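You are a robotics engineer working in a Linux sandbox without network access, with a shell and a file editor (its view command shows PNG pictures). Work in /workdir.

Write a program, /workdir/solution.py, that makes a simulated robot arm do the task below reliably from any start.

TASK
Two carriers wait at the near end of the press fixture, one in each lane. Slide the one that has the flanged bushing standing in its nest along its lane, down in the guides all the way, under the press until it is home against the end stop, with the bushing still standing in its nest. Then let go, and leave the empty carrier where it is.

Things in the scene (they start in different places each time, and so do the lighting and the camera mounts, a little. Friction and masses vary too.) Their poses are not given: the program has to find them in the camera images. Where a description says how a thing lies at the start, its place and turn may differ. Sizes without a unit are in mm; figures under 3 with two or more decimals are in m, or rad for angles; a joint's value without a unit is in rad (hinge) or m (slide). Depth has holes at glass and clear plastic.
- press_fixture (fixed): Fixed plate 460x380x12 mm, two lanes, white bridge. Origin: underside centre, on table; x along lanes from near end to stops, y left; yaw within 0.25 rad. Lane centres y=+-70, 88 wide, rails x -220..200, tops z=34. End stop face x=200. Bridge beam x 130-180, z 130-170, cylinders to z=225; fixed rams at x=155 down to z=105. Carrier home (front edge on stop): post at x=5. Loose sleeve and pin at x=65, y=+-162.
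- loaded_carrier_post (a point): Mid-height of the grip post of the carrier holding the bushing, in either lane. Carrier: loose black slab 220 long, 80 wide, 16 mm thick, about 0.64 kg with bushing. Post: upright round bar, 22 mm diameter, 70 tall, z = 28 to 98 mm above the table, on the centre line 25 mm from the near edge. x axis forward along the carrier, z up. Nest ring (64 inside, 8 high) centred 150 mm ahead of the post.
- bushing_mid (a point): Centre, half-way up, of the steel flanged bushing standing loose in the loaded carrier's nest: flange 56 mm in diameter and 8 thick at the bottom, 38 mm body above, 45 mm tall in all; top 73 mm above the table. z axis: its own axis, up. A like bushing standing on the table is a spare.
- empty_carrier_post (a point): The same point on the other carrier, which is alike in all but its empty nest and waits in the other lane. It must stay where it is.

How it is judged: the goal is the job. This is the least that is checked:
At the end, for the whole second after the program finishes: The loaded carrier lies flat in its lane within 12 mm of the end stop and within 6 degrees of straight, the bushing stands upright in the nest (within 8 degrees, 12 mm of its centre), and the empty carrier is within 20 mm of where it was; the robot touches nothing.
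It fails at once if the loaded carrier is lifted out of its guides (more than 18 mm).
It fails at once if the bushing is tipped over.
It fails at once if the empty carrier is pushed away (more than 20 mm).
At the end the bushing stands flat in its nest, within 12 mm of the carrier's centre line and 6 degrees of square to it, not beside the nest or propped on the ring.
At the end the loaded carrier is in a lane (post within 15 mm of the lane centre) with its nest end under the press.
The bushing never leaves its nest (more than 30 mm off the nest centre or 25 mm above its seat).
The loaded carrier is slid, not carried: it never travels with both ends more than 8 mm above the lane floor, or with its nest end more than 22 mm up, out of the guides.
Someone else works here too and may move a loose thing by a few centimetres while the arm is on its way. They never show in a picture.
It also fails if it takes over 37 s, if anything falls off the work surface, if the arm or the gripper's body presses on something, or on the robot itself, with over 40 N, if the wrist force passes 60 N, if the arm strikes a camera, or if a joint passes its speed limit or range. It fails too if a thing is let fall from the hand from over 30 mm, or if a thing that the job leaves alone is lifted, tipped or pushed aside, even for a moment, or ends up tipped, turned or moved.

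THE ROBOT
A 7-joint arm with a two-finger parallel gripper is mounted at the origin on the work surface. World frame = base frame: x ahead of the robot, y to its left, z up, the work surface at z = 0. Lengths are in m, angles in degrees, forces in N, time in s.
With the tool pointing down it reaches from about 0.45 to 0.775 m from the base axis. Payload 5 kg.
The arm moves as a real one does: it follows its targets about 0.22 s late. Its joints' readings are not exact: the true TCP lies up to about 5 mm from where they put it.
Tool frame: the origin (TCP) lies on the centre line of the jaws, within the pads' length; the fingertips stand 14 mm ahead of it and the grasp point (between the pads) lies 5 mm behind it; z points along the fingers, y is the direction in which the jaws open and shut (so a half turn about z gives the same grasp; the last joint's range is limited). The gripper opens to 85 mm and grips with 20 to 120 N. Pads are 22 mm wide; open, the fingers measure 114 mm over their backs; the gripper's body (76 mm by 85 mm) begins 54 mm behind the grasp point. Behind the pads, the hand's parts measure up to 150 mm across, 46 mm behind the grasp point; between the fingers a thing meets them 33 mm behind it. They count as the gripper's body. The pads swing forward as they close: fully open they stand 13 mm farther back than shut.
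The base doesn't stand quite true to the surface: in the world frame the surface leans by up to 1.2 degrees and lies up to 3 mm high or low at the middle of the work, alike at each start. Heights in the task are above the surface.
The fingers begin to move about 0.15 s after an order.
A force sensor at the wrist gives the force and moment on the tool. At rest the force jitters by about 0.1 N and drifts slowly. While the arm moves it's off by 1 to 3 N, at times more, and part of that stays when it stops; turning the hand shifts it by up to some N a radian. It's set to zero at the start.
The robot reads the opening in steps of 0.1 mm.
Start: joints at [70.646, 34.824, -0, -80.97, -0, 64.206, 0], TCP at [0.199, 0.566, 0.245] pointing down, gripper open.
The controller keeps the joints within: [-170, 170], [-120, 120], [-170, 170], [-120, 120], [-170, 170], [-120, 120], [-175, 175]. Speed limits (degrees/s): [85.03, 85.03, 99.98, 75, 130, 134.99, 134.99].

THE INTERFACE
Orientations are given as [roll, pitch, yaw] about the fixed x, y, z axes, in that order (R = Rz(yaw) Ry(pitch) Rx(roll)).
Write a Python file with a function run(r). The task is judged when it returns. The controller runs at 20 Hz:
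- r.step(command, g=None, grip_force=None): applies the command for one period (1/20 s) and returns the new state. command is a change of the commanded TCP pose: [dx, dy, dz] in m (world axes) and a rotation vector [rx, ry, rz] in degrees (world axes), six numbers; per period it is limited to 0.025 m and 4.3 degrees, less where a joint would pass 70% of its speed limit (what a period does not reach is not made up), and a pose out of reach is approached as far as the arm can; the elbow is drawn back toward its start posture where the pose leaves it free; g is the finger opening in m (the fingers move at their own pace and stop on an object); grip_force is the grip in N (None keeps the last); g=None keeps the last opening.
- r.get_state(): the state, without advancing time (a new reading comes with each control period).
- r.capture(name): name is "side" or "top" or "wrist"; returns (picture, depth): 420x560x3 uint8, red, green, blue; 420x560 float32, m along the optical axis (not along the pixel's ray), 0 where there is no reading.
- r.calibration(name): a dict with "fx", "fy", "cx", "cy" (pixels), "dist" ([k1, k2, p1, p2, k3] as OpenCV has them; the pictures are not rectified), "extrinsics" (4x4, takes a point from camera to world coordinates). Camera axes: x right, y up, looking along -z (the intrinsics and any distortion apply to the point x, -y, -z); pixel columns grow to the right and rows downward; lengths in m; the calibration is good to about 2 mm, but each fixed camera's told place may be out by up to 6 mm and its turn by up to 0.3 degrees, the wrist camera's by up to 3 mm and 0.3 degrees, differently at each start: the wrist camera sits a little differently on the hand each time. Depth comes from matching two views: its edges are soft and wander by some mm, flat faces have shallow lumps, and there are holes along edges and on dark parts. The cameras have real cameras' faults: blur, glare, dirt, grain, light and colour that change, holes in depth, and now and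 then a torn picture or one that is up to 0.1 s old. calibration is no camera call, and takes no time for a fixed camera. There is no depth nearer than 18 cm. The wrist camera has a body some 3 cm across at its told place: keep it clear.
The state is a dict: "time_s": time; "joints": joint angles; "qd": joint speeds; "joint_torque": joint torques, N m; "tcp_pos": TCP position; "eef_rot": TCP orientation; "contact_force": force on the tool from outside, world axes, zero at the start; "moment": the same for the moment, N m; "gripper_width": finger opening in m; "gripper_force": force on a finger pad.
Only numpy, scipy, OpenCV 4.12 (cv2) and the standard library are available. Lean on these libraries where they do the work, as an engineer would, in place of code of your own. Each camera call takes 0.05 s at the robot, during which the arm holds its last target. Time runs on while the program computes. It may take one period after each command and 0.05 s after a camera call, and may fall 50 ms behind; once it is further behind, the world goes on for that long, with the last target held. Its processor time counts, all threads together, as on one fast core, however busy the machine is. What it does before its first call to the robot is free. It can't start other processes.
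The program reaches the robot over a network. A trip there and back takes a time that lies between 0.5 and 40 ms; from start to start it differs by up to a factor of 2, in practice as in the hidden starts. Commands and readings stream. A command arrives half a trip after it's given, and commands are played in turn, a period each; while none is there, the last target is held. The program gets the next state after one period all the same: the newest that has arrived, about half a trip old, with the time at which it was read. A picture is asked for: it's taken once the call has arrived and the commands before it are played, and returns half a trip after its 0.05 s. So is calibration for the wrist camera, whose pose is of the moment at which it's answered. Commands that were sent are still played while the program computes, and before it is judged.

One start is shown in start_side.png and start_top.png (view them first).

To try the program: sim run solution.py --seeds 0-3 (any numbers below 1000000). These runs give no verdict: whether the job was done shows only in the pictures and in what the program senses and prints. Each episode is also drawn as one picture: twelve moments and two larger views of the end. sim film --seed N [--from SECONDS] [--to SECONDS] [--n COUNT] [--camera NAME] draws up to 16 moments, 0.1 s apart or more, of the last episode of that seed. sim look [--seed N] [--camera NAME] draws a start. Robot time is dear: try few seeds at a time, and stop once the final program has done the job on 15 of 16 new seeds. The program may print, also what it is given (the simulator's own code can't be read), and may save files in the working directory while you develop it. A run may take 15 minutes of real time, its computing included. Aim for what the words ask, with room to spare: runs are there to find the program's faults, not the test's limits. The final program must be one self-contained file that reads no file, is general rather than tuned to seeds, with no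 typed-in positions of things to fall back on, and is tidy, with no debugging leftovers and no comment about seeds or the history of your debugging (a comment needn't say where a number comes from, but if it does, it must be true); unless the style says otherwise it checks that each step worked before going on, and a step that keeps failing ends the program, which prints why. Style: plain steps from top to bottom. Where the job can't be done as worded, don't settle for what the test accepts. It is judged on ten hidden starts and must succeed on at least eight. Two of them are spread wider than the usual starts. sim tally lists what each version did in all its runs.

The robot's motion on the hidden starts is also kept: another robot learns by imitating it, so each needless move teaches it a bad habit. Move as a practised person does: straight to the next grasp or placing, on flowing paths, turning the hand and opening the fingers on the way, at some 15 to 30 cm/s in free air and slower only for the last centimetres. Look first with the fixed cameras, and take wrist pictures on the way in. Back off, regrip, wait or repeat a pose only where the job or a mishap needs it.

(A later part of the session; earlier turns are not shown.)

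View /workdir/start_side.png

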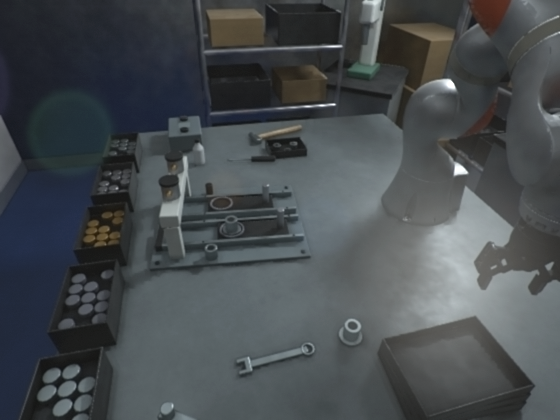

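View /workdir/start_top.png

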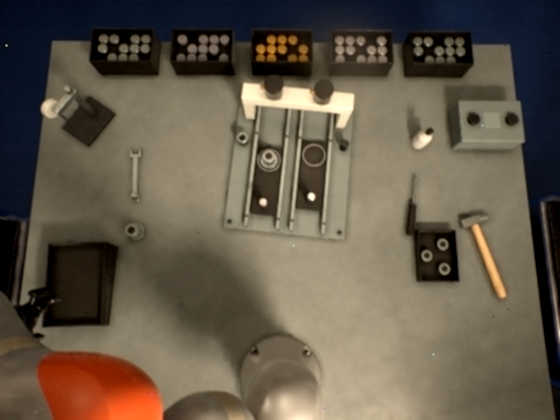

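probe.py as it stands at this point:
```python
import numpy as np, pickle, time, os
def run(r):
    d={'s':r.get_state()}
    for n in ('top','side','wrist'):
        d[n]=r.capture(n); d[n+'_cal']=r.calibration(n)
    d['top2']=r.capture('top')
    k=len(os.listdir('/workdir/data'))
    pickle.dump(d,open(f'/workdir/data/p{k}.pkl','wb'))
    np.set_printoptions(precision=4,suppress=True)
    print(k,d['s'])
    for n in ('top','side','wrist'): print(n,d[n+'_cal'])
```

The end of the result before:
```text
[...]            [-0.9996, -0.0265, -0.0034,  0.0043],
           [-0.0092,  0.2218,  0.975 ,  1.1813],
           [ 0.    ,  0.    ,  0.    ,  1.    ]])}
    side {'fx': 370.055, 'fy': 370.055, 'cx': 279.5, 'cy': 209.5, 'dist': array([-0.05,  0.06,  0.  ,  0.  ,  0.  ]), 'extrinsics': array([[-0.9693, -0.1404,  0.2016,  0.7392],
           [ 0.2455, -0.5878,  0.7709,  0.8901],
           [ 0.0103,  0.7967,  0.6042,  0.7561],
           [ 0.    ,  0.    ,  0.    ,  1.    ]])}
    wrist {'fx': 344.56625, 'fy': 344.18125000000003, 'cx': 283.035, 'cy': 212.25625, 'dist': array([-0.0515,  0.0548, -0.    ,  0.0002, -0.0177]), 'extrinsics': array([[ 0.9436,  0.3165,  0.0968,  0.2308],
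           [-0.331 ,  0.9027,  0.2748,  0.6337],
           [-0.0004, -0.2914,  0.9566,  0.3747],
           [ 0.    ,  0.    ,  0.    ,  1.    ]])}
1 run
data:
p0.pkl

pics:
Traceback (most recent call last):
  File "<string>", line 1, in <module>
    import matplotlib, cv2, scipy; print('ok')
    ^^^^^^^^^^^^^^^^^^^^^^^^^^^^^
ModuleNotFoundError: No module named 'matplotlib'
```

```bash
cd /workdir; sim run probe.py --seeds 1-7 | grep -v '^  *\[' | cut -c1-100 | grep seed; ls data pics; cat > v.py <<'E'
import pickle,cv2,numpy as np,sys
rows=[]
for k in range(8):
    d=pickle.load(open(f'data/p{k}.pkl','rb'))
    rows.append(d['top'][0][:,:,::-1])
cv2.imwrite('a.png',np.vstack([np.hstack(rows[i:i+3]+[rows[0]*0]*(3-len(rows[i:i+3]))) for i in (0,3,6)]))
E
python v.py
```

View /workdir/a.png

```text
seed 1: ran (1.59 s)
seed 2: ran (1.62 s)
seed 3: ran (1.6 s)
seed 4: ran (1.57 s)
seed 5: ran (1.62 s)
seed 6: ran (1.57 s)
seed 7: ran (1.57 s)
data:
p0.pkl
p1.pkl
p2.pkl
p3.pkl
p4.pkl
p5.pkl
p6.pkl
p7.pkl

pics:
```

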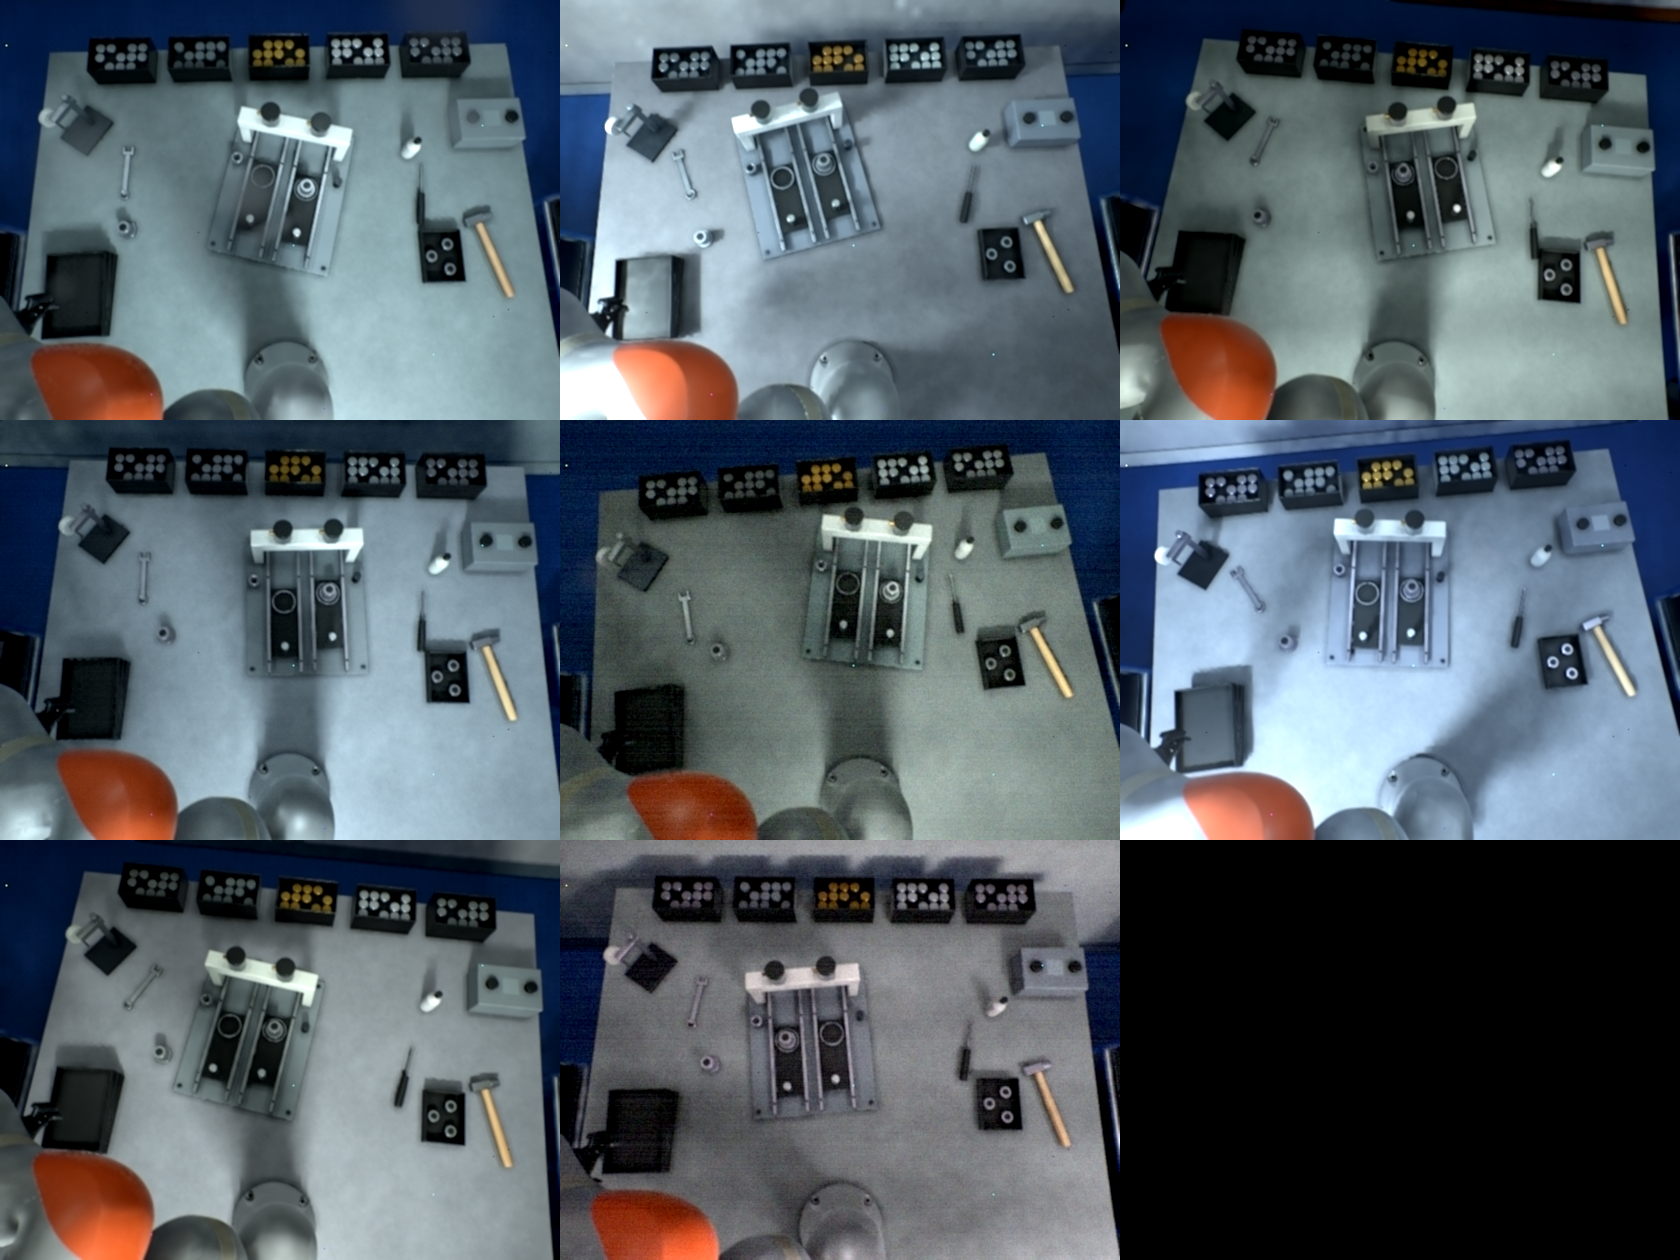

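```bash
cd /workdir; cat > u.py <<'E'
import pickle,cv2,numpy as np
def cloud(dep,c):
    v,u=np.mgrid[:420,:560]
    K=np.array([[c['fx'],0,c['cx']],[0,c['fy'],c['cy']],[0,0,1]])
    n=cv2.undistortPoints(np.stack([u,v],-1).reshape(-1,1,2).astype(np.float32),K,np.array(c['dist'])).reshape(420,560,2)
    p=np.dstack([n[...,0]*dep,-n[...,1]*dep,-dep])
    E=np.array(c['extrinsics']);return p@E[:3,:3].T+E[:3,3]
def col(z,valid,lo=-0.01,hi=0.2):
    im=cv2.applyColorMap((np.clip((z-lo)/(hi-lo),0,1)*255).astype(np.uint8),cv2.COLORMAP_TURBO); im[~valid]=0; return im
E
cat > v.py <<'E'
from u import *
rows=[]
for k in (0,1,4):
    d=pickle.load(open(f'data/p{k}.pkl','rb'))
    r=[]
    for n,(y,x) in (('top',(70,170)),('side',(120,110))):
        im,dep=d[n];P=cloud(dep,d[n+'_cal'])
        for a in (im[:,:,::-1],col(P[...,2],dep>0)):
            r.append(cv2.resize(a[y:y+210,x:x+220],None,fx=2.2,fy=2.2,interpolation=cv2.INTER_NEAREST))
    rows.append(np.hstack(r))
cv2.imwrite('a.png',np.vstack(rows))
cv2.imwrite('b.png',np.hstack([d['wrist'][0][:,:,::-1],col(cloud(d['wrist'][1],d['wrist_cal'])[...,2],d['wrist'][1]>0)]))
E
python v.py
```

View /workdir/a.png

View /workdir/b.png

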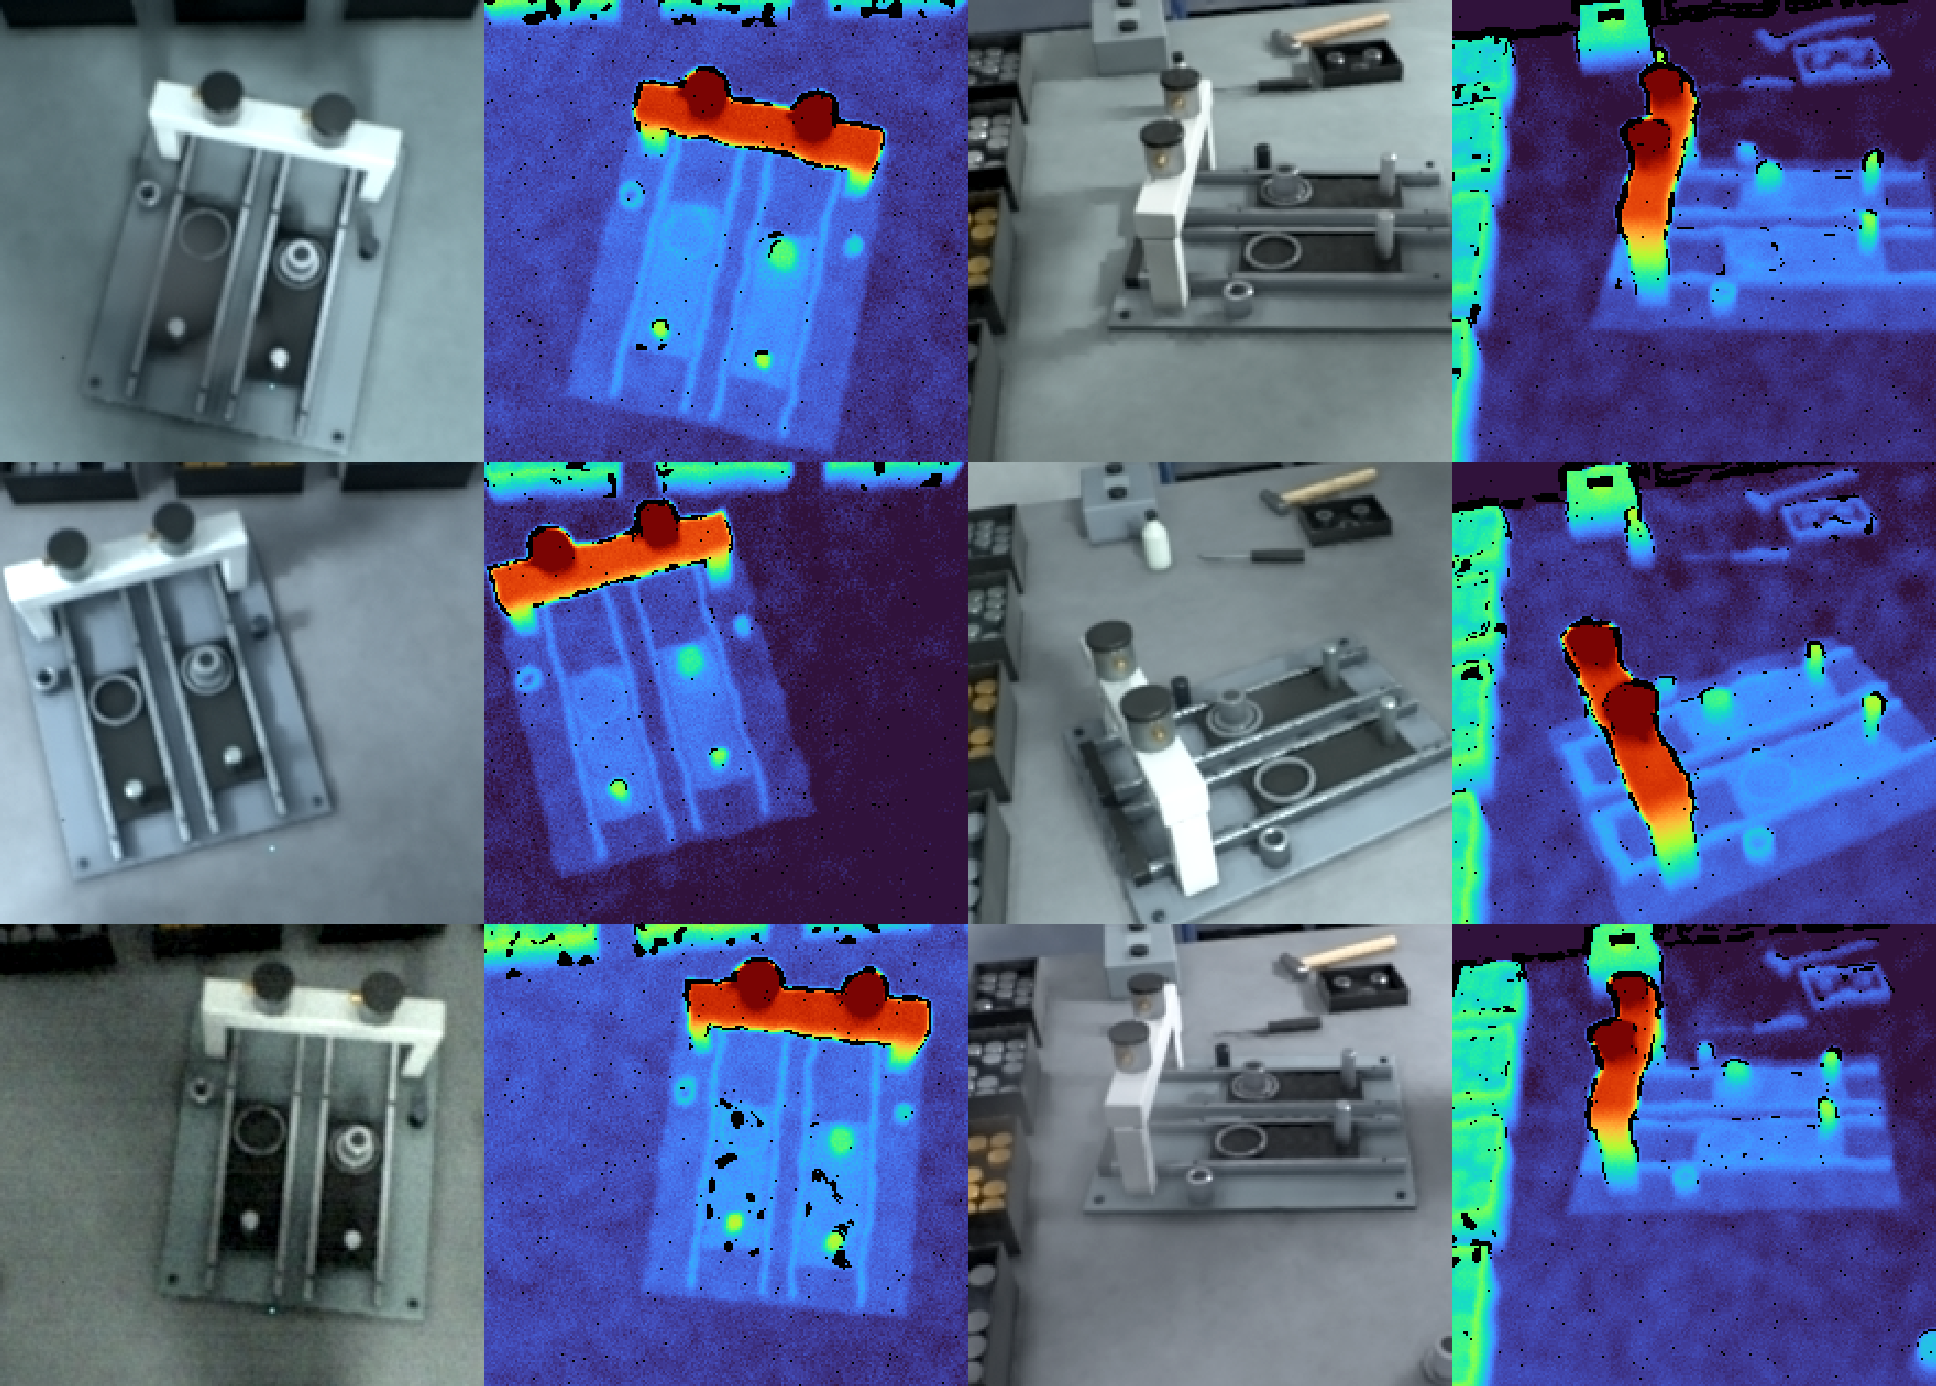

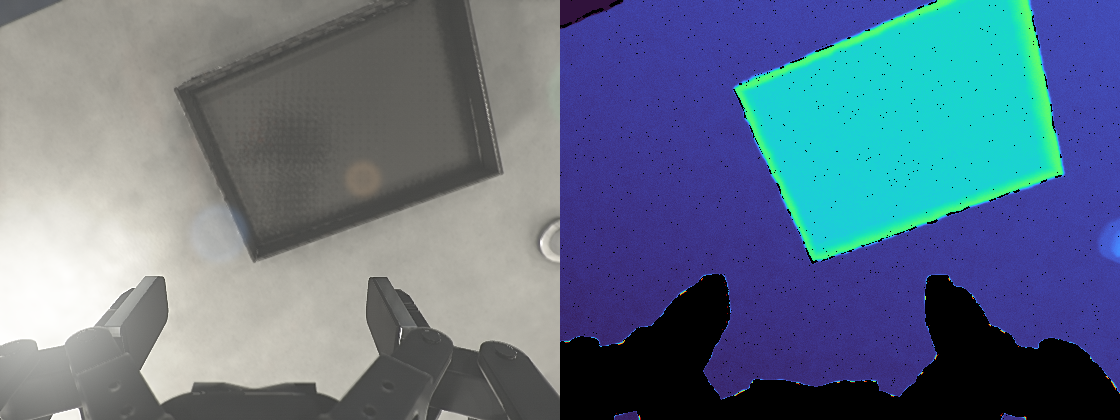

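```bash
cd /workdir; cat > v.py <<'E'
from u import *
np.set_printoptions(precision=4,suppress=True)
def plane(P):
    Q=P[(np.abs(P[:,2])<0.03)&(P[:,0]>0.2)&(P[:,0]<0.9)&(np.abs(P[:,1])<0.6)][::5]
    A=np.c_[Q[:,:2],np.ones(len(Q))];m=np.ones(len(Q),bool)
    for t in (.012,.008,.005,.004,.004):
        c=np.linalg.lstsq(A[m],Q[m,2],rcond=None)[0];m=np.abs(A@c-Q[:,2])<t
    return c
ims=[]
for k in range(8):
  d=pickle.load(open(f'data/p{k}.pkl','rb'))
  for n in ('top','top2','side'):
    im,dep=d[n];P=cloud(dep,d[n.strip('2')+'_cal'])[dep>0];c=plane(P)
    h=P[:,2]-P[:,:2]@c[:2]-c[2]
    m=(h>.16)&(h<.18)&(P[:,0]>.5)&(P[:,0]<1)&(np.abs(P[:,1])<.4)
    (cx,cy),(a,b),ang=cv2.minAreaRect(P[m,:2].astype(np.float32)*1000)
    if a>b: a,b,ang=b,a,ang-90
    ang=(ang+90)%180-90;t=np.radians(ang);R=np.array([[np.cos(t),-np.sin(t)],[np.sin(t),np.cos(t)]])
    o=np.array([cx,cy])/1000-R[:,0]*.155
    print(k,n,np.degrees(c[:2]),round(c@[.6,0,1],4),o,round(ang,2),round(a),round(b),np.median(h[m]).round(4))
    if n=='top':
        L=(P[:,:2]-o)@R
        ij=np.round((L+.26)/.004).astype(int);ok=((ij>=0)&(ij<130)).all(1)
        H=np.zeros((130,130));np.maximum.at(H,(ij[ok,0],ij[ok,1]),h[ok])
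        ims.append(cv2.resize(col(H,H>0,0,.11)[::-1,::-1],None,fx=3.5,fy=3.5,interpolation=0))
        for s in (1,-1):
            q=(np.abs(L[:,1]-s*.07)<.02)&(L[:,0]<0)&(h>.08)&(h<.11); print('    post',q.sum(),L[q].mean(0),P[q].mean(0))
cv2.imwrite('a.png',np.vstack([np.hstack(ims[:4]),np.hstack(ims[4:])]))
E
python v.py
```

View /workdir/a.png

```text
0 top [0.4864 0.4504] 0.0029 [0.5839 0.0094] -18.58 74 315 0.1692
    post 11 [-0.1741  0.0541] [0.4362 0.1162 0.093 ]
    post 6 [-0.2043 -0.0836] [ 0.3636 -0.0047  0.0892]
0 top2 [0.4673 0.4664] 0.0029 [ 0.588 -0.004] -13.95 71 317 0.1692
0 side [0.2412 0.5071] -0.0053 [ 0.574  -0.0132] -12.66 58 335 0.1695
1 top [0.4372 0.6882] -0.0083 [0.6512 0.1345] 12.99 88 320 0.17
    post 76 [-0.3657  0.071 ] [0.2788 0.1215 0.0847]
    post 39 [-0.3033 -0.0739] [ 0.3722 -0.0057  0.08  ]
1 top2 [0.4558 0.6987] -0.0084 [0.6339 0.1311] 12.92 53 322 0.1697
1 side [0.4035 0.3308] -0.0006 [0.6378 0.1136] 11.19 55 354 0.1697
2 top [0.4154 0.3309] -0.0049 [ 0.6257 -0.0534] 15.49 74 322 0.1687
    post 23 [-0.1211  0.084 ] [ 0.4866 -0.0047  0.0859]
    post 36 [-0.1266 -0.0596] [ 0.5197 -0.1447  0.0827]
2 top2 [0.3781 0.3355] -0.0049 [ 0.6265 -0.0514] 14.65 70 318 0.1691
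2 side [0.3868 0.5606] -0.001 [ 0.6212 -0.0312] 12.82 54 305 0.1697
3 top [0.4942 0.1655] 0.0044 [ 0.6007 -0.0467] 3.09 80 316 0.1701
    post 96 [-0.37    0.0713] [0.2274 0.0046 0.0943]
    post 37 [-0.1388 -0.0643] [ 0.4656 -0.1184  0.0947]
3 top2 [0.4978 0.1591] 0.0043 [ 0.5967 -0.0457] 3.28 76 319 0.1697
3 side [0.5618 0.0851] 0.0019 [ 0.5848 -0.061 ] 2.27 56 367 0.1695
4 top [0.724  0.3868] 0.0051 [ 0.6495 -0.098 ] -12.78 90 319 0.1691
    post 53 [-0.3107  0.0608] [0.3599 0.03   0.0929]
    post 83 [-0.3723 -0.069 ] [ 0.2711 -0.0829  0.0929]
4 top2 [0.7123 0.3923] 0.0052 [ 0.6515 -0.1009] -11.45 94 319 0.1688
4 side [0.812  0.4647] -0.0023 [ 0.6368 -0.1088] -7.13 69 338 0.1692
5 top [0.5064 0.4211] -0.0005 [0.6328 0.0255] -6.33 72 317 0.169
    post 37 [-0.1562  0.0791] [0.4862 0.1213 0.0915]
    post 91 [-0.3674 -0.0659] [0.2603 0.0005 0.0887]
5 top2 [0.4944 0.4236] -0.0004 [0.6425 0.0271] -6.79 88 320 0.1688
5 side [0.5621 0.5117] 0.0012 [0.6331 0.0424] -6.85 54 308 0.1682
6 top [0.6854 0.3348] 0.0012 [0.5602 0.1308] -8.87 68 319 0.1688
    post 34 [-0.1498  0.0653] [0.4222 0.2184 0.0909]
    post 33 [-0.1413 -0.0738] [0.4092 0.0797 0.0906]
6 top2 [0.6974 0.3358] 0.0012 [0.5636 0.1291] -8.25 74 320 0.1692
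6 side [0.5134 0.3678] 0.0026 [0.5568 0.116 ] -7.13 54 361 0.1699
7 top [0.5263 0.1619] -0.0021 [0.5495 0.0992] 5.58 53 323 0.1699
    post 33 [-0.1839  0.0701] [0.3597 0.1511 0.0866]
    post 97 [-0.379  -0.0686] [ 0.179  -0.0059  0.0874]
7 top2 [0.5179 0.1368] -0.0023 [0.5495 0.1008] 5.57 54 325 0.1701
7 side [0.6694 0.3257] 0.0038 [0.5427 0.1098] 5.41 68 326 0.1704
```

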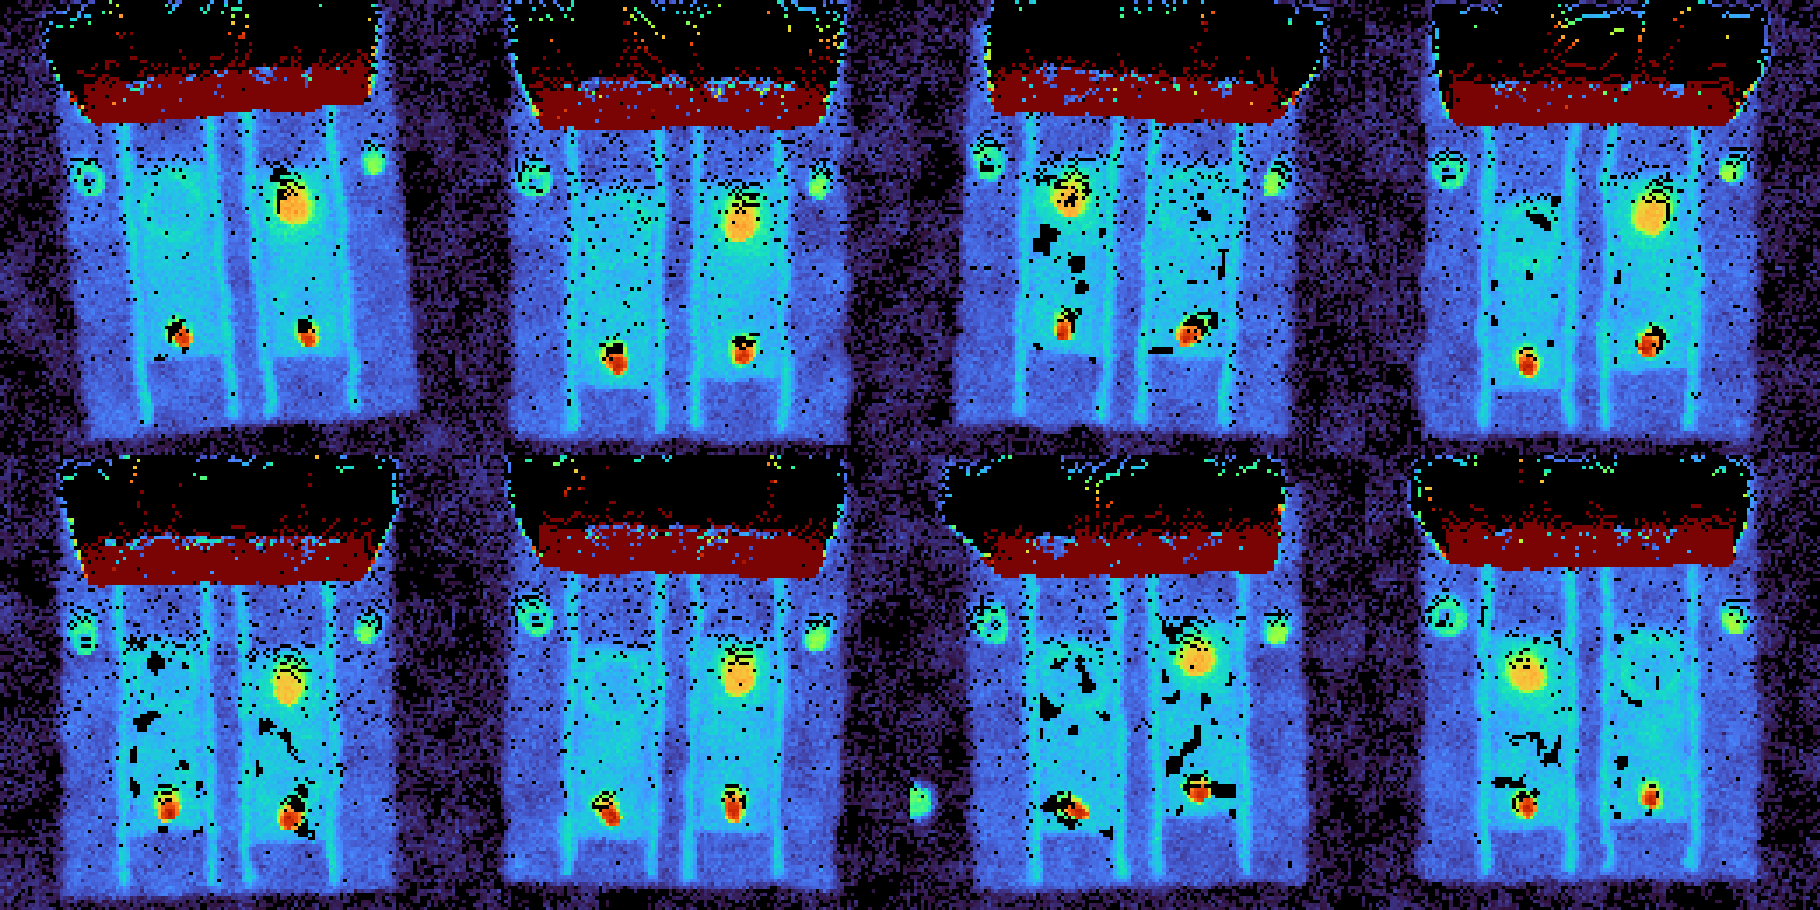

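```bash
cd /workdir; cat > per.py <<'E'
import cv2
import numpy as np
from scipy import ndimage
from scipy.optimize import least_squares
from scipy.spatial.transform import Rotation

LANE_Y = 0.070
BEAM_X, BEAM_TOP = 0.155, 0.170
POST_TOP = 0.098
NEST_AHEAD = 0.150
CELL = 0.002

class Camera:
    def __init__(self, cal, stride):
        self.stride = stride
        v, u = np.mgrid[0:420:stride, 0:560:stride]
        K = np.array([[cal["fx"], 0, cal["cx"]], [0, cal["fy"], cal["cy"]], [0, 0, 1]])
        xy = cv2.undistortPoints(np.dstack([u, v]).reshape(-1, 1, 2).astype(float), K, np.array(cal["dist"]))[:, 0]
        self.rays = np.c_[xy[:, 0], -xy[:, 1], -np.ones(len(xy))]
    def points(self, depth, pose):
        d = depth[::self.stride, ::self.stride].ravel()
        return (self.rays[d > 0] * d[d > 0, None]) @ pose[:3, :3].T + pose[:3, 3]

def frame(x, y, yaw, plane):
    normal = np.array([-plane[0], -plane[1], 1.0]); normal /= np.linalg.norm(normal)
    ahead = np.array([np.cos(yaw), np.sin(yaw), plane[:2] @ [np.cos(yaw), np.sin(yaw)]]); ahead /= np.linalg.norm(ahead)
    T = np.eye(4)
    T[:3] = np.c_[ahead, np.cross(normal, ahead), normal, [x, y, plane @ [x, y, 1]]]
    return T

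def local(T, p):
    return (p - T[:3, 3]) @ T[:3, :3]

def fit_table(P):
    Q = P[(np.abs(P[:, 2]) < 0.03) & (np.hypot(P[:, 0], P[:, 1]) < 0.9) & (P[:,0]>0.15)][::11]
    A = np.c_[Q[:, :2], np.ones(len(Q))]
    keep = np.ones(len(Q), bool)
    for band in (0.012, 0.008, 0.005, 0.004, 0.004):
        plane = np.linalg.lstsq(A[keep], Q[keep, 2], rcond=None)[0]
        keep = np.abs(A @ plane - Q[:, 2]) < band
    return plane

def relief(blur):
    x, y = np.mgrid[-150:151, -150:151] * CELL
    h = 0.012 * ((np.abs(x) < 0.2301) & (np.abs(y) < 0.1901))
    off = np.abs(np.abs(y) - LANE_Y)
    h[(off > 0.0439) & (off < 0.0541) & (x > -0.2201) & (x < 0.2001)] = 0.034
    return ndimage.gaussian_filter(h, blur / CELL)
REL={b:relief(b) for b in (0.012,0.004)}

def find_bridge(P, plane):
    h = P[:, 2] - P[:, :2] @ plane[:2] - plane[2]
    Q = P[(np.abs(h - BEAM_TOP) < 0.008) & (P[:, 0] > 0.3) & (np.abs(P[:, :2]) < 1.2).all(1), :2]
    cells = ((Q + 1.2) / 0.01).astype(int)
    grid = np.zeros((241, 241), bool); grid[tuple(cells.T)] = True
    labels, n = ndimage.label(ndimage.binary_dilation(grid))
    lab = labels[tuple(cells.T)]
    for k in np.argsort(-np.bincount(lab))[:n]:
        B = Q[lab == k]
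        if len(B)<100: break
        var, axes = np.linalg.eigh(np.cov(B.T))
        w, l = np.sqrt(12 * var)
        if 0.26 < l < 0.42 and w < 0.08:
            ahead = axes[:, 0] * np.sign(axes[0, 0])
            return np.r_[B.mean(0) - BEAM_X * ahead, np.arctan2(ahead[1], ahead[0])]

def fit_fixture(P, T, blurs=(0.012,0.004), count=3000):
    for blur in blurs:
        L = local(T, P)
        x, y, h = L.T
        lane = (np.abs(np.abs(y) - LANE_Y) < 0.043) & (x > -0.212)
        loose = (np.abs(x-0.065)<0.04)&(np.abs(y)>0.13)
        L = L[(x > -0.27) & (x < 0.12) & (np.abs(y) < 0.23) & (h < 0.05) & (h>-0.03) & ~lane & ~loose]
        L = L[::max(1, len(L) // count)]
        def res(p):
            c, s = np.cos(p[2]), np.sin(p[2])
            u = c * (L[:, 0] - p[0]) + s * (L[:, 1] - p[1]); v = -s * (L[:, 0] - p[0]) + c * (L[:, 1] - p[1])
            return ndimage.map_coordinates(REL[blur], [u / CELL + 150, v / CELL + 150], order=1) + p[3] - L[:, 2]
        f = least_squares(res, np.zeros(4), loss="soft_l1", f_scale=0.003, x_scale=[1, 1, 5, 1], max_nfev=12, ftol=1e-4, method='dogbox')
        D = np.eye(4); D[:3, :3] = Rotation.from_euler("z", f.x[2]).as_matrix(); D[:3, 3] = f.x[[0, 1, 3]]
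        T = T @ D
    return T, np.sqrt(np.mean(f.fun ** 2)), f.nfev
E
cat > v.py <<'E'
import pickle,time
from per import *
np.set_printoptions(precision=4,suppress=True)
acc=[]
for k in range(8):
  d=pickle.load(open(f'data/p{k}.pkl','rb'))
  for n in ('top','top2','side'):
    c=d[n.strip('2')+'_cal'];C=Camera(c,1);t=time.time();P=C.points(d[n][1],c['extrinsics']);pl=fit_table(P);b=find_bridge(P,pl)
    if b is None: print(k,n,None);continue
    T,e,nf=fit_fixture(P,frame(*b,pl));L=local(T,P)
    s=''
    for y in (.07,-.07):
        q=(np.abs(L[:,1]-y)<.025)&(L[:,0]<0.02)&(L[:,0]>-.24)&(L[:,2]>.082)&(L[:,2]<.11); 
        p=np.median(L[q],0); nb=((np.hypot(L[:,0]-p[0]-.15,L[:,1]-y)<.025)&(L[:,2]>.055)&(L[:,2]<.085)).sum()
        s+=f' {q.sum()} {p} {nb}'
    B=L[(abs(L[:,2]-.17)<.006)&(abs(L[:,0]-.155)<.05)&(abs(L[:,1])<.2)]
    print(k,n,T[:3,3],np.degrees([b[2],np.arctan2(T[1,0],T[0,0])]).round(2),round(e,4),nf,round(time.time()-t,3),s,np.median(B[:,0]).round(4))
    if n!='side': acc.append(L)
L=np.vstack(acc)
m=(L[:,0]>-.215)&(L[:,0]<-.195)
print([(round(y*1000),round(1000*np.mean(L[m&(abs(abs(L[:,1])-y)<.001),2]))) for y in np.arange(0,.21,.003)])
m=(abs(L[:,1])>.14)&(abs(L[:,1])<.17)
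print([(round(y*1000),round(1000*np.mean(L[m&(abs(L[:,0]-y)<.001),2]))) for y in np.arange(-.25,-.2,.003)])
E
python v.py
```

```text
0 top [ 0.582  -0.0013  0.0026] [-13.64 -13.8 ] 0.0029 4 0.06  25 [-0.1249  0.0702  0.0912] 0 22 [-0.1375 -0.0703  0.0913] 130 0.1467
0 top2 [ 0.5821 -0.0017  0.0026] [-13.38 -13.7 ] 0.0031 4 0.044  28 [-0.1237  0.0706  0.0921] 0 23 [-0.1383 -0.0694  0.0924] 126 0.1463
0 side [ 0.5735 -0.0076 -0.0041] [-17.73 -13.67] 0.0056 12 0.049  26 [-0.1221  0.0783  0.0881] 0 21 [-0.1336 -0.0652  0.0887] 88 0.1461
1 top [ 0.6376  0.135  -0.0064] [13.09 12.98] 0.0033 3 0.041  37 [-0.1443  0.0703  0.0935] 0 23 [-0.1366 -0.0728  0.0915] 120 0.145
1 top2 [ 0.6369  0.1344 -0.0064] [13.2  12.74] 0.0032 4 0.04  30 [-0.1464  0.0681  0.0938] 0 22 [-0.1351 -0.0727  0.091 ] 118 0.146
1 side [0.6464 0.094  0.0046] [14.21  9.57] 0.0085 12 0.044  19 [-0.1515  0.0907  0.0907] 0 7 [-0.1373 -0.0515  0.0854] 13 0.1549
2 top [ 0.6225 -0.0485 -0.0052] [12.75 12.89] 0.0031 3 0.041  21 [-0.1228  0.0732  0.0928] 94 31 [-0.1227 -0.0694  0.0916] 0 0.1457
2 top2 [ 0.6222 -0.0481 -0.0052] [12.77 12.82] 0.0032 3 0.037  24 [-0.1224  0.0723  0.0917] 117 29 [-0.1198 -0.0702  0.0902] 0 0.1459
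2 side [ 0.6337 -0.0689  0.0024] [16.02 10.66] 0.0077 12 0.047  11 [-0.129   0.0876  0.088 ] 14 16 [-0.1185 -0.0522  0.0866] 0 0.1588
3 top [ 0.5917 -0.0463  0.0038] [2.32 2.25] 0.0032 3 0.044  34 [-0.1516  0.0694  0.0942] 0 34 [-0.1287 -0.0663  0.0933] 131 0.1446
3 top2 [ 0.5904 -0.0461  0.0039] [2.73 2.29] 0.0033 3 0.039  23 [-0.1508  0.0722  0.0941] 0 40 [-0.1273 -0.0692  0.0945] 127 0.1453
3 side None
4 top [ 0.6372 -0.0958  0.005 ] [-11.56 -11.81] 0.0032 4 0.044  33 [-0.1365  0.0689  0.0913] 0 33 [-0.148  -0.0681  0.0922] 103 0.1452
4 top2 [ 0.6377 -0.0961  0.0048] [-11.58 -11.87] 0.0032 3 0.043  38 [-0.1368  0.0702  0.0923] 0 38 [-0.1487 -0.0691  0.0938] 111 0.1447
4 side [ 0.6372 -0.1005 -0.0002] [-15.4  -13.21] 0.0068 12 0.05  30 [-0.1335  0.0805  0.0898] 0 13 [-0.1424 -0.0594  0.0877] 40 0.1406
5 top [ 0.6298  0.0322 -0.0007] [-8.01 -7.85] 0.0032 3 0.047  37 [-0.1541  0.0689  0.0937] 0 36 [-0.1425 -0.0687  0.0915] 123 0.1467
5 top2 [ 0.6309  0.0322 -0.0006] [-7.97 -8.06] 0.0033 3 0.041  32 [-0.1557  0.0678  0.0944] 0 32 [-0.1416 -0.0698  0.0923] 123 0.1447
5 side None
6 top [0.5561 0.1312 0.0013] [-6.81 -7.7 ] 0.0031 3 0.042  31 [-0.1436  0.0685  0.0922] 0 30 [-0.1252 -0.0702  0.0928] 120 0.1464
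6 top2 [0.557  0.1305 0.0013] [-6.78 -7.78] 0.003 4 0.045  29 [-0.1451  0.0681  0.0922] 0 30 [-0.1264 -0.072   0.0938] 120 0.1455
6 side None
7 top [ 0.5531  0.1017 -0.0023] [5.85 5.59] 0.003 3 0.049  28 [-0.1495  0.0695  0.0914] 122 25 [-0.1386 -0.0699  0.0936] 0 0.1465
7 top2 [ 0.5528  0.1014 -0.0025] [5.8  5.47] 0.0031 4 0.054  31 [-0.1498  0.0695  0.0915] 125 24 [-0.1402 -0.072   0.0938] 0 0.1467
7 side [0.5603 0.0898 0.0071] [7.94 5.96] 0.0083 12 0.056  14 [-0.1506  0.0881  0.0874] 40 11 [-0.1457 -0.0511  0.0855] 0 0.1541
[(0, 12), (3, 12), (6, 12), (9, 13), (12, 16), (15, 21), (18, 27), (21, 30), (24, 28), (27, 23), (30, 17), (33, 14), (36, 12), (39, 12), (42, 12), (45, 12), (48, 12), (51, 12), (54, 12), (57, 12), (60, 12), (63, 12), (66, 12), (69, 12), (72, 12), (75, 12), (78, 12), (81, 12), (84, 12), (87, 12), (90, 12), (93, 12), (96, 12), (99, 12), (102, 12), (105, 12), (108, 13), (111, 17), (114, 24), (117, 29), (120, 30), (123, 27), (126, 21), (129, 17), (132, 14), (135, 13), (138, 12), (141, 13), (144, 13), (147, 12), (150, 13), (153, 13), (156, 12), (159, 12), (162, 12), (165, 13), (168, 13), (171, 14), (174, 13), (177, 13), (180, 13), (183, 12), (186, 11), (189, 9), (192, 5), (195, 2), (198, 1), (201, 0), (204, 0), (207, 0)]
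[(-250, 0), (-247, 0), (-244, 0), (-241, 0), (-238, 1), (-235, 2), (-232, 4), (-229, 8), (-226, 11), (-223, 12), (-220, 12), (-217, 12), (-214, 13), (-211, 12), (-208, 12), (-205, 12), (-202, 12)]
```

```bash
cd /workdir; cat > solution.py <<'E'
"""Slide the carrier that holds the bushing along its lane, home under the press.

The top camera finds the fixture and the loaded lane. The wrist camera places the
grip post on the way in. The hand takes the post, slides it along the lane, feels
for the end stop and lets go. Lengths are in m, angles in rad, forces in N.
"""
import cv2
import numpy as np
from scipy import ndimage
from scipy.optimize import least_squares
from scipy.spatial.transform import Rotation

DT = 0.05

# The fixture and the carrier, in the fixture's frame.
LANE_Y = 0.070
BEAM_X, BEAM_TOP = 0.155, 0.170
HOME_X = 0.005
POST_TOP, POST_WIDTH = 0.098, 0.022
NEST_AHEAD = 0.150

# The arm and the hand.
TCP_TO_WRIST = 0.286
MIN_WRIST_RADIUS = 0.432  # keeps the elbow joint inside its range
GRASP_Z = 0.072           # TCP heights above the table
LOOK_Z = 0.160
CLEAR_Z = 0.170
OPENING = 0.070
GRIP_FORCE = 30.0


class Failure(Exception):
    """A step did not work and cannot be put right."""


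# ---------------------------------------------------------------- seeing

class Camera:
    """Turns depth pictures into points."""

    def __init__(self, cal, stride):
        self.stride = stride
        v, u = np.mgrid[0:420:stride, 0:560:stride]
        K = np.array([[cal["fx"], 0, cal["cx"]], [0, cal["fy"], cal["cy"]], [0, 0, 1]])
        pixels = np.dstack([u, v]).reshape(-1, 1, 2).astype(float)
        xy = cv2.undistortPoints(pixels, K, np.array(cal["dist"]))[:, 0]
        self.rays = np.c_[xy[:, 0], -xy[:, 1], -np.ones(len(xy))]

    def points(self, depth, pose):
        d = depth[::self.stride, ::self.stride].ravel()
        return to_world(pose, self.rays[d > 0] * d[d > 0, None])


def transform(rotation, position):
    T = np.eye(4)
    T[:3, :3], T[:3, 3] = rotation, position
    return T


def to_world(T, points):
    return np.asarray(points) @ T[:3, :3].T + T[:3, 3]


def to_local(T, points):
    return (points - T[:3, 3]) @ T[:3, :3]


def heading(T):
    return np.arctan2(T[1, 0], T[0, 0])


def fit_table(points):
    """The table as z = a x + b y + c."""
    near = points[(np.abs(points[:, 2]) < 0.03) & (points[:, 0] > 0.15)
                  & (np.hypot(points[:, 0], points[:, 1]) < 0.9)][::11]
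    if len(near) < 500:
        return None
    A = np.c_[near[:, :2], np.ones(len(near))]
    keep = np.ones(len(near), bool)
    for band in (0.012, 0.008, 0.005, 0.004, 0.004):
        plane = np.linalg.lstsq(A[keep], near[keep, 2], rcond=None)[0]
        keep = np.abs(A @ plane - near[:, 2]) < band
    return plane


def find_bridge(points, plane):
    """A rough fixture frame from the one long bar at the height of the beam."""
    height = points[:, 2] - points[:, :2] @ plane[:2] - plane[2]
    level = points[(np.abs(height - BEAM_TOP) < 0.008) & (points[:, 0] > 0.3)
                   & (np.abs(points[:, :2]) < 1.2).all(1), :2]
    cells = tuple(((level + 1.2) / 0.01).astype(int).T)
    grid = np.zeros((241, 241), bool)
    grid[cells] = True
    labels = ndimage.label(ndimage.binary_dilation(grid))[0][cells]
    for label in np.flatnonzero(np.bincount(labels) > 300):
        bar = level[labels == label]
        variance, axes = np.linalg.eigh(np.cov(bar.T))
        width, length = np.sqrt(12 * variance)
        if width < 0.08 and 0.26 < length < 0.42:
            ahead = axes[:, 0] * np.sign(axes[0, 0])
            origin = bar.mean(0) - BEAM_X * ahead
            x = np.r_[ahead, plane[:2] @ ahead]
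            z = np.r_[-plane[:2], 1.0]
            x, z = x / np.linalg.norm(x), z / np.linalg.norm(z)
            return transform(np.c_[x, np.cross(z, x), z], np.r_[origin, plane @ np.r_[origin, 1]])
    return None


CELL, HALF = 0.002, 150


def relief(blur):
    """Height map of the plate and its rails, softened as depth pictures are."""
    x, y = np.mgrid[-HALF:HALF + 1, -HALF:HALF + 1] * CELL
    height = 0.012 * ((np.abs(x) < 0.231) & (np.abs(y) < 0.191))
    beside = np.abs(np.abs(y) - LANE_Y)
    height[(beside > 0.043) & (beside < 0.055) & (x > -0.221) & (x < 0.201)] = 0.034
    return ndimage.gaussian_filter(height, blur / CELL)


RELIEFS = [relief(0.012), relief(0.004)]


def fit_fixture(points, frame):
    """Shifts and turns the frame until plate and rails match the points; None if they don't."""
    for model in RELIEFS:
        seen = to_local(frame, points)
        x, y, z = seen.T
        in_lane = (np.abs(np.abs(y) - LANE_Y) < 0.043) & (x > -0.212)
        at_loose_parts = (np.abs(x - 0.065) < 0.04) & (np.abs(y) > 0.13)
        seen = seen[(x > -0.27) & (x < 0.12) & (np.abs(y) < 0.23) & (np.abs(z - 0.01) < 0.04)
                    & ~in_lane & ~at_loose_parts]
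        if len(seen) < 1000:
            return None
        x, y, z = seen[::max(1, len(seen) // 2500)].T

        def misfit(p):
            c, s = np.cos(p[3]), np.sin(p[3])
            uv = np.array([[c, s], [-s, c]]) @ [x - p[0], y - p[1]]
            return ndimage.map_coordinates(model, uv / CELL + HALF, order=1) + p[2] - z

        fit = least_squares(misfit, np.zeros(4), loss="soft_l1", f_scale=0.003, method="dogbox",
                            x_scale=[1, 1, 1, 5], ftol=1e-4, max_nfev=8)
        frame = frame @ transform(Rotation.from_euler("z", fit.x[3]).as_matrix(), fit.x[:3])
    return frame if np.sqrt(np.mean(fit.fun ** 2)) < 0.005 else None


def find_post(seen, lane):
    """The post's x, y in the fixture frame, from the points on its top."""
    top = seen[(np.abs(seen[:, 1] - lane) < 0.025) & (seen[:, 0] > -0.26) & (seen[:, 0] < 0.03)
               & (np.abs(seen[:, 2] - POST_TOP) < 0.014)]
    if len(top) < 6:
        return None
    top = top[np.linalg.norm(top[:, :2] - np.median(top[:, :2], 0), axis=1) < POST_WIDTH]
    if len(top) < 6:
        return None
    return top[top[:, 2] > np.percentile(top[:, 2], 80) - 0.006, :2].mean(0)


def holds_bushing(seen, post):
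    nest = seen[np.hypot(seen[:, 0] - post[0] - NEST_AHEAD, seen[:, 1] - post[1]) < 0.025]
    return np.count_nonzero(np.abs(nest[:, 2] - 0.070) < 0.015) > 25


def survey(r):
    """The fixture's frame, the loaded lane and its post, from the top camera."""
    cal = r.calibration("top")
    camera = Camera(cal, 1)
    for _ in range(5):
        points = camera.points(r.capture("top")[1], np.array(cal["extrinsics"]))
        plane = fit_table(points)
        frame = None if plane is None else find_bridge(points, plane)
        frame = None if frame is None else fit_fixture(points, frame)
        if frame is None:
            continue
        seen = to_local(frame, points)
        posts = {lane: find_post(seen, lane) for lane in (LANE_Y, -LANE_Y)}
        loaded = [lane for lane, post in posts.items() if post is not None and holds_bushing(seen, post)]
        if len(loaded) == 1:
            return frame, loaded[0], posts[loaded[0]]
    raise Failure("the top camera shows no fixture with one loaded carrier")


def tool_pose(state):
    return transform(Rotation.from_euler("xyz", state["eef_rot"], degrees=True).as_matrix(), state["tcp_pos"])


class WristCamera(Camera):
    def __init__(self, r):
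        cal = r.calibration("wrist")
        super().__init__(cal, 2)
        self.mount = np.linalg.inv(tool_pose(r.get_state())) @ np.array(cal["extrinsics"])

    def look(self, r, frame, lane):
        """The fixture's frame and the post in it, or None if the picture is no good."""
        depth = r.capture("wrist")[1]
        points = self.points(depth, tool_pose(r.get_state()) @ self.mount)
        frame = fit_fixture(points, frame)
        post = None if frame is None else find_post(to_local(frame, points), lane)
        return None if post is None else (frame, post)


# ---------------------------------------------------------------- moving

def ease(u, ramp=0.5):
    """Goes from 0 to 1 as u does: smooth ramps of the given share with steady speed between."""
    def run_up(t):
        return (t - ramp / np.pi * np.sin(np.pi * t / ramp)) / 2 if t < ramp else t - ramp / 2
    u = min(max(u, 0.0), 1.0)
    return run_up(u) / (1 - ramp) if u < 0.5 else 1 - run_up(1 - u) / (1 - ramp)


def hand_rotation(yaw, lean):
    """Fingers down, camera toward yaw, the wrist leaning that way too."""
    return Rotation.from_euler("xyz", [np.pi, lean, yaw])


class Arm:
    """Keeps the commanded pose, so that moves can be given as absolute targets."""

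    def __init__(self, r):
        self.r = r
        self.state = r.get_state()
        self.position = np.array(self.state["tcp_pos"])
        self.yaw, self.lean = np.radians(self.state["eef_rot"][2]), np.radians(self.state["eef_rot"][1])

    def step(self, position=None, yaw=None, lean=None, **grip):
        position = self.position if position is None else position
        yaw = self.yaw if yaw is None else yaw
        lean = self.lean if lean is None else lean
        turn = hand_rotation(yaw, lean) * hand_rotation(self.yaw, self.lean).inv()
        self.state = self.r.step(np.r_[position - self.position, turn.as_rotvec(degrees=True)], **grip)
        self.position, self.yaw, self.lean = np.array(position), yaw, lean

    @property
    def force(self):
        return np.array(self.state["contact_force"])


class Path:
    """Overlapping smooth strokes in (radius, bearing, height, yaw, lean) about the arm's base."""

    def __init__(self, arm):
        self.arm, self.time, self.strokes = arm, 0.0, []
        self.start = self.goal = self.coordinates(arm.position, arm.yaw, arm.lean)

    @staticmethod
    def coordinates(p, yaw, lean):
        return np.array([np.hypot(p[0], p[1]), np.arctan2(p[1], p[0]), p[2], yaw, lean])

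    def add(self, position, yaw, lean, duration, ramp=0.5):
        goal = self.coordinates(position, yaw, lean)
        self.strokes.append((goal - self.goal, self.time, duration, ramp))
        self.goal = goal

    def play(self, duration, **grip):
        for _ in range(round(duration / DT)):
            self.time += DT
            radius, bearing, z, yaw, lean = self.start + sum(
                change * ease((self.time - begin) / length, ramp) for change, begin, length, ramp in self.strokes)
            self.arm.step(np.array([radius * np.cos(bearing), radius * np.sin(bearing), z]), yaw, lean, **grip)


def hand_attitude(frame, post):
    place = to_world(frame, [*post, GRASP_Z])
    short = MIN_WRIST_RADIUS - np.hypot(place[0], place[1])
    return heading(frame), np.arcsin(max(short, 0) / TCP_TO_WRIST)


def run(r):
    frame, lane, post = survey(r)
    print("top", frame[:3, 3], np.degrees(heading(frame)), post)
    wrist = WristCamera(r)
    arm = Arm(r)
    path = Path(arm)
    att = hand_attitude(frame, post)
    above = to_world(frame, [*post, 0.23])
    T = 3.0
    path.add(above, *att, T, 0.25)
    path.play(T - 0.9, g=OPENING)
    print(wrist.look(r, frame, lane))
    path.play(0.2)
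    path.add(to_world(frame, [*post, LOOK_Z]), *att, 1.0)
    path.play(0.3)
    for k in range(5):
        seen = wrist.look(r, frame, lane)
        if seen is not None:
            print("wrist", r.get_state()["time_s"], seen[0][:3, 3], np.degrees(heading(seen[0])), seen[1])
            last = seen
        path.play(0.3)
    frame, post = last
    att = hand_attitude(frame, post)
    path.add(to_world(frame, [*post, GRASP_Z]), *att, 0.9)
    path.play(1.1)
    for _ in range(20):
        arm.step(g=0.0, grip_force=GRIP_FORCE)
    base = arm.position.copy()
    travel = HOME_X - 0.008 - post[0]
    for k in range(1, 41):
        arm.step(base + frame[:3, 0] * travel * ease(k / 40, 0.3))
    f0 = arm.force
    for k in range(50):
        arm.step(arm.position + frame[:3, 0] * 0.01 * DT)
        if k > 4 and (f0 - arm.force) @ frame[:3, 0] > 7:
            break
    for _ in range(8):
        arm.step()
    for _ in range(12):
        arm.step(g=OPENING)
    path = Path(arm)
    path.add(arm.position + [0, 0, 0.09], arm.yaw, arm.lean, 0.8)
    path.play(1.1)
    print(wrist.look(r, frame, lane))
E
cat > wrap.txt <<'E'

import pickle as _pk, os as _os, time as _tm
_run = run
class _Rec:
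    def __init__(s, r): s.r=r; s.log=[]
    def step(s, c, **k):
        st=s.r.step(c, **k); s.log.append(('step',np.array(c),k,st)); return st
    def get_state(s): return s.r.get_state()
    def capture(s,n):
        a=s.r.get_state(); p=s.r.capture(n); s.log.append(('cap',n,p,a,s.r.get_state())); return p
    def calibration(s,n):
        c=s.r.calibration(n); s.log.append(('cal',n,c,s.r.get_state())); return c
def run(r):
    np.set_printoptions(precision=4,suppress=True)
    R=_Rec(r)
    try: _run(R)
    finally:
        k=len(_os.listdir('/workdir/logs')); print('log',k)
        _pk.dump(R.log,open(f'/workdir/logs/{k}.pkl','wb'))
E
mkdir -p logs; cat solution.py wrap.txt > dev.py; sim run dev.py --seeds 0-2; ls pics
```

```text
seed 0: ran (13.53 s, 0.05 s of it while the program computed)
  peaks (forces smoothed over 0.04 s; joint_speed as a share of its limit): {'wrist_N': 52.53, 'joint_speed': 0.3}
  printed:
    top [ 0.5824 -0.0014  0.0026] -13.814423483705221 [-0.1379 -0.0705]
    (array([[ 0.9642,  0.2649, -0.0093,  0.5743],
           [-0.265 ,  0.9642, -0.0081, -0.0207],
           [ 0.0068,  0.0102,  0.9999,  0.0033],
           [ 0.    ,  0.    ,  0.    ,  1.    ]]), array([-0.1328, -0.0663]))
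    wrist 2.85 [ 0.568  -0.039   0.0005] -17.292159053979546 [-0.1319 -0.0685]
    wrist 3.2167 [ 0.5753 -0.0089 -0.002 ] -14.64046328551055 [-0.1309 -0.0704]
    wrist 3.5833 [ 0.5759 -0.0044  0.0004] -13.959927372656459 [-0.1309 -0.0706]
    wrist 3.95 [ 0.576  -0.0044  0.0035] -13.968955687277811 [-0.1309 -0.0707]
    wrist 4.3083 [ 0.5757 -0.0039  0.0037] -13.801657994042035 [-0.1305 -0.0707]
    (array([[ 0.9701,  0.2424, -0.0093,  0.5805],
           [-0.2424,  0.9701, -0.0081, -0.0062],
           [ 0.0071,  0.0101,  0.9999,  0.005 ],
           [ 0.    ,  0.    ,  0.    ,  1.    ]]), array([ 0.0028, -0.0705]))
    log 0
seed 1: ran (13.37 s, 0.06 s of it while the program computed)
  peaks (forces smoothed over 0.04 s; joint_speed as a share of its limit): {'wrist_N': 48.94, 'joint_speed': 0.3}
  printed:
    top [ 0.6377  0.1348 -0.0065] 12.889920350231055 [-0.1361 -0.0728]
    (array([[ 0.9799, -0.1995, -0.0082,  0.6412],
           [ 0.1994,  0.9798, -0.0119,  0.1068],
           [ 0.0104,  0.01  ,  0.9999,  0.0054],
           [ 0.    ,  0.    ,  0.    ,  1.    ]]), array([-0.1315, -0.066 ]))
    wrist 2.875 [0.6398 0.1106 0.0042] 12.055907197151909 [-0.1309 -0.0681]
    wrist 3.2417 [0.639  0.1202 0.0005] 12.839499533855818 [-0.1316 -0.0696]
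    wrist 3.6083 [0.639  0.1232 0.0031] 12.693229264468918 [-0.1305 -0.07  ]
    wrist 3.975 [0.6391 0.1245 0.0063] 12.851940939280503 [-0.1309 -0.0705]
    wrist 4.3417 [0.6393 0.1245 0.0066] 12.89948858465122 [-0.1314 -0.0703]
    None
    log 2
seed 2: ran (13.65 s, 0.05 s of it while the program computed)
  peaks (forces smoothed over 0.04 s; joint_speed as a share of its limit): {'wrist_N': 45.69, 'joint_speed': 0.37}
  printed:
    top [ 0.6374 -0.0958  0.005 ] -11.73045607921052 [-0.1477 -0.0681]
    (array([[ 0.9714,  0.237 , -0.0133,  0.6229],
           [-0.2371,  0.9715, -0.0068, -0.1222],
           [ 0.0113,  0.0098,  0.9999,  0.0021],
           [ 0.    ,  0.    ,  0.    ,  1.    ]]), array([-0.1432, -0.066 ]))
    wrist 2.8917 [ 0.623  -0.1164  0.0004] -13.470674028751768 [-0.1421 -0.069 ]
    wrist 3.275 [ 0.626  -0.1057 -0.0047] -12.480030103738315 [-0.1414 -0.07  ]
    wrist 3.6583 [ 0.6275 -0.0996 -0.0014] -11.940861461463433 [-0.1412 -0.0704]
    wrist 4.0333 [ 0.6276 -0.0992  0.0023] -11.806273259046234 [-0.1417 -0.0701]
    wrist 4.4083 [ 0.6272 -0.0997  0.0026] -12.043908306532611 [-0.1411 -0.0702]
    (array([[ 0.9785,  0.206 , -0.0133,  0.6273],
           [-0.2061,  0.9785, -0.0068, -0.0995],
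           [ 0.0116,  0.0094,  0.9999,  0.0031],
           [ 0.    ,  0.    ,  0.    ,  1.    ]]), array([ 0.0074, -0.0714]))
    log 1
seed 0 drawn, picture: /workdir/pics/film_11_0.png
seed 1 drawn, picture: /workdir/pics/film_11_1.png
seed 2 drawn, picture: /workdir/pics/film_11_2.png
3 run
film_11_0.png
film_11_1.png
film_11_2.png
```

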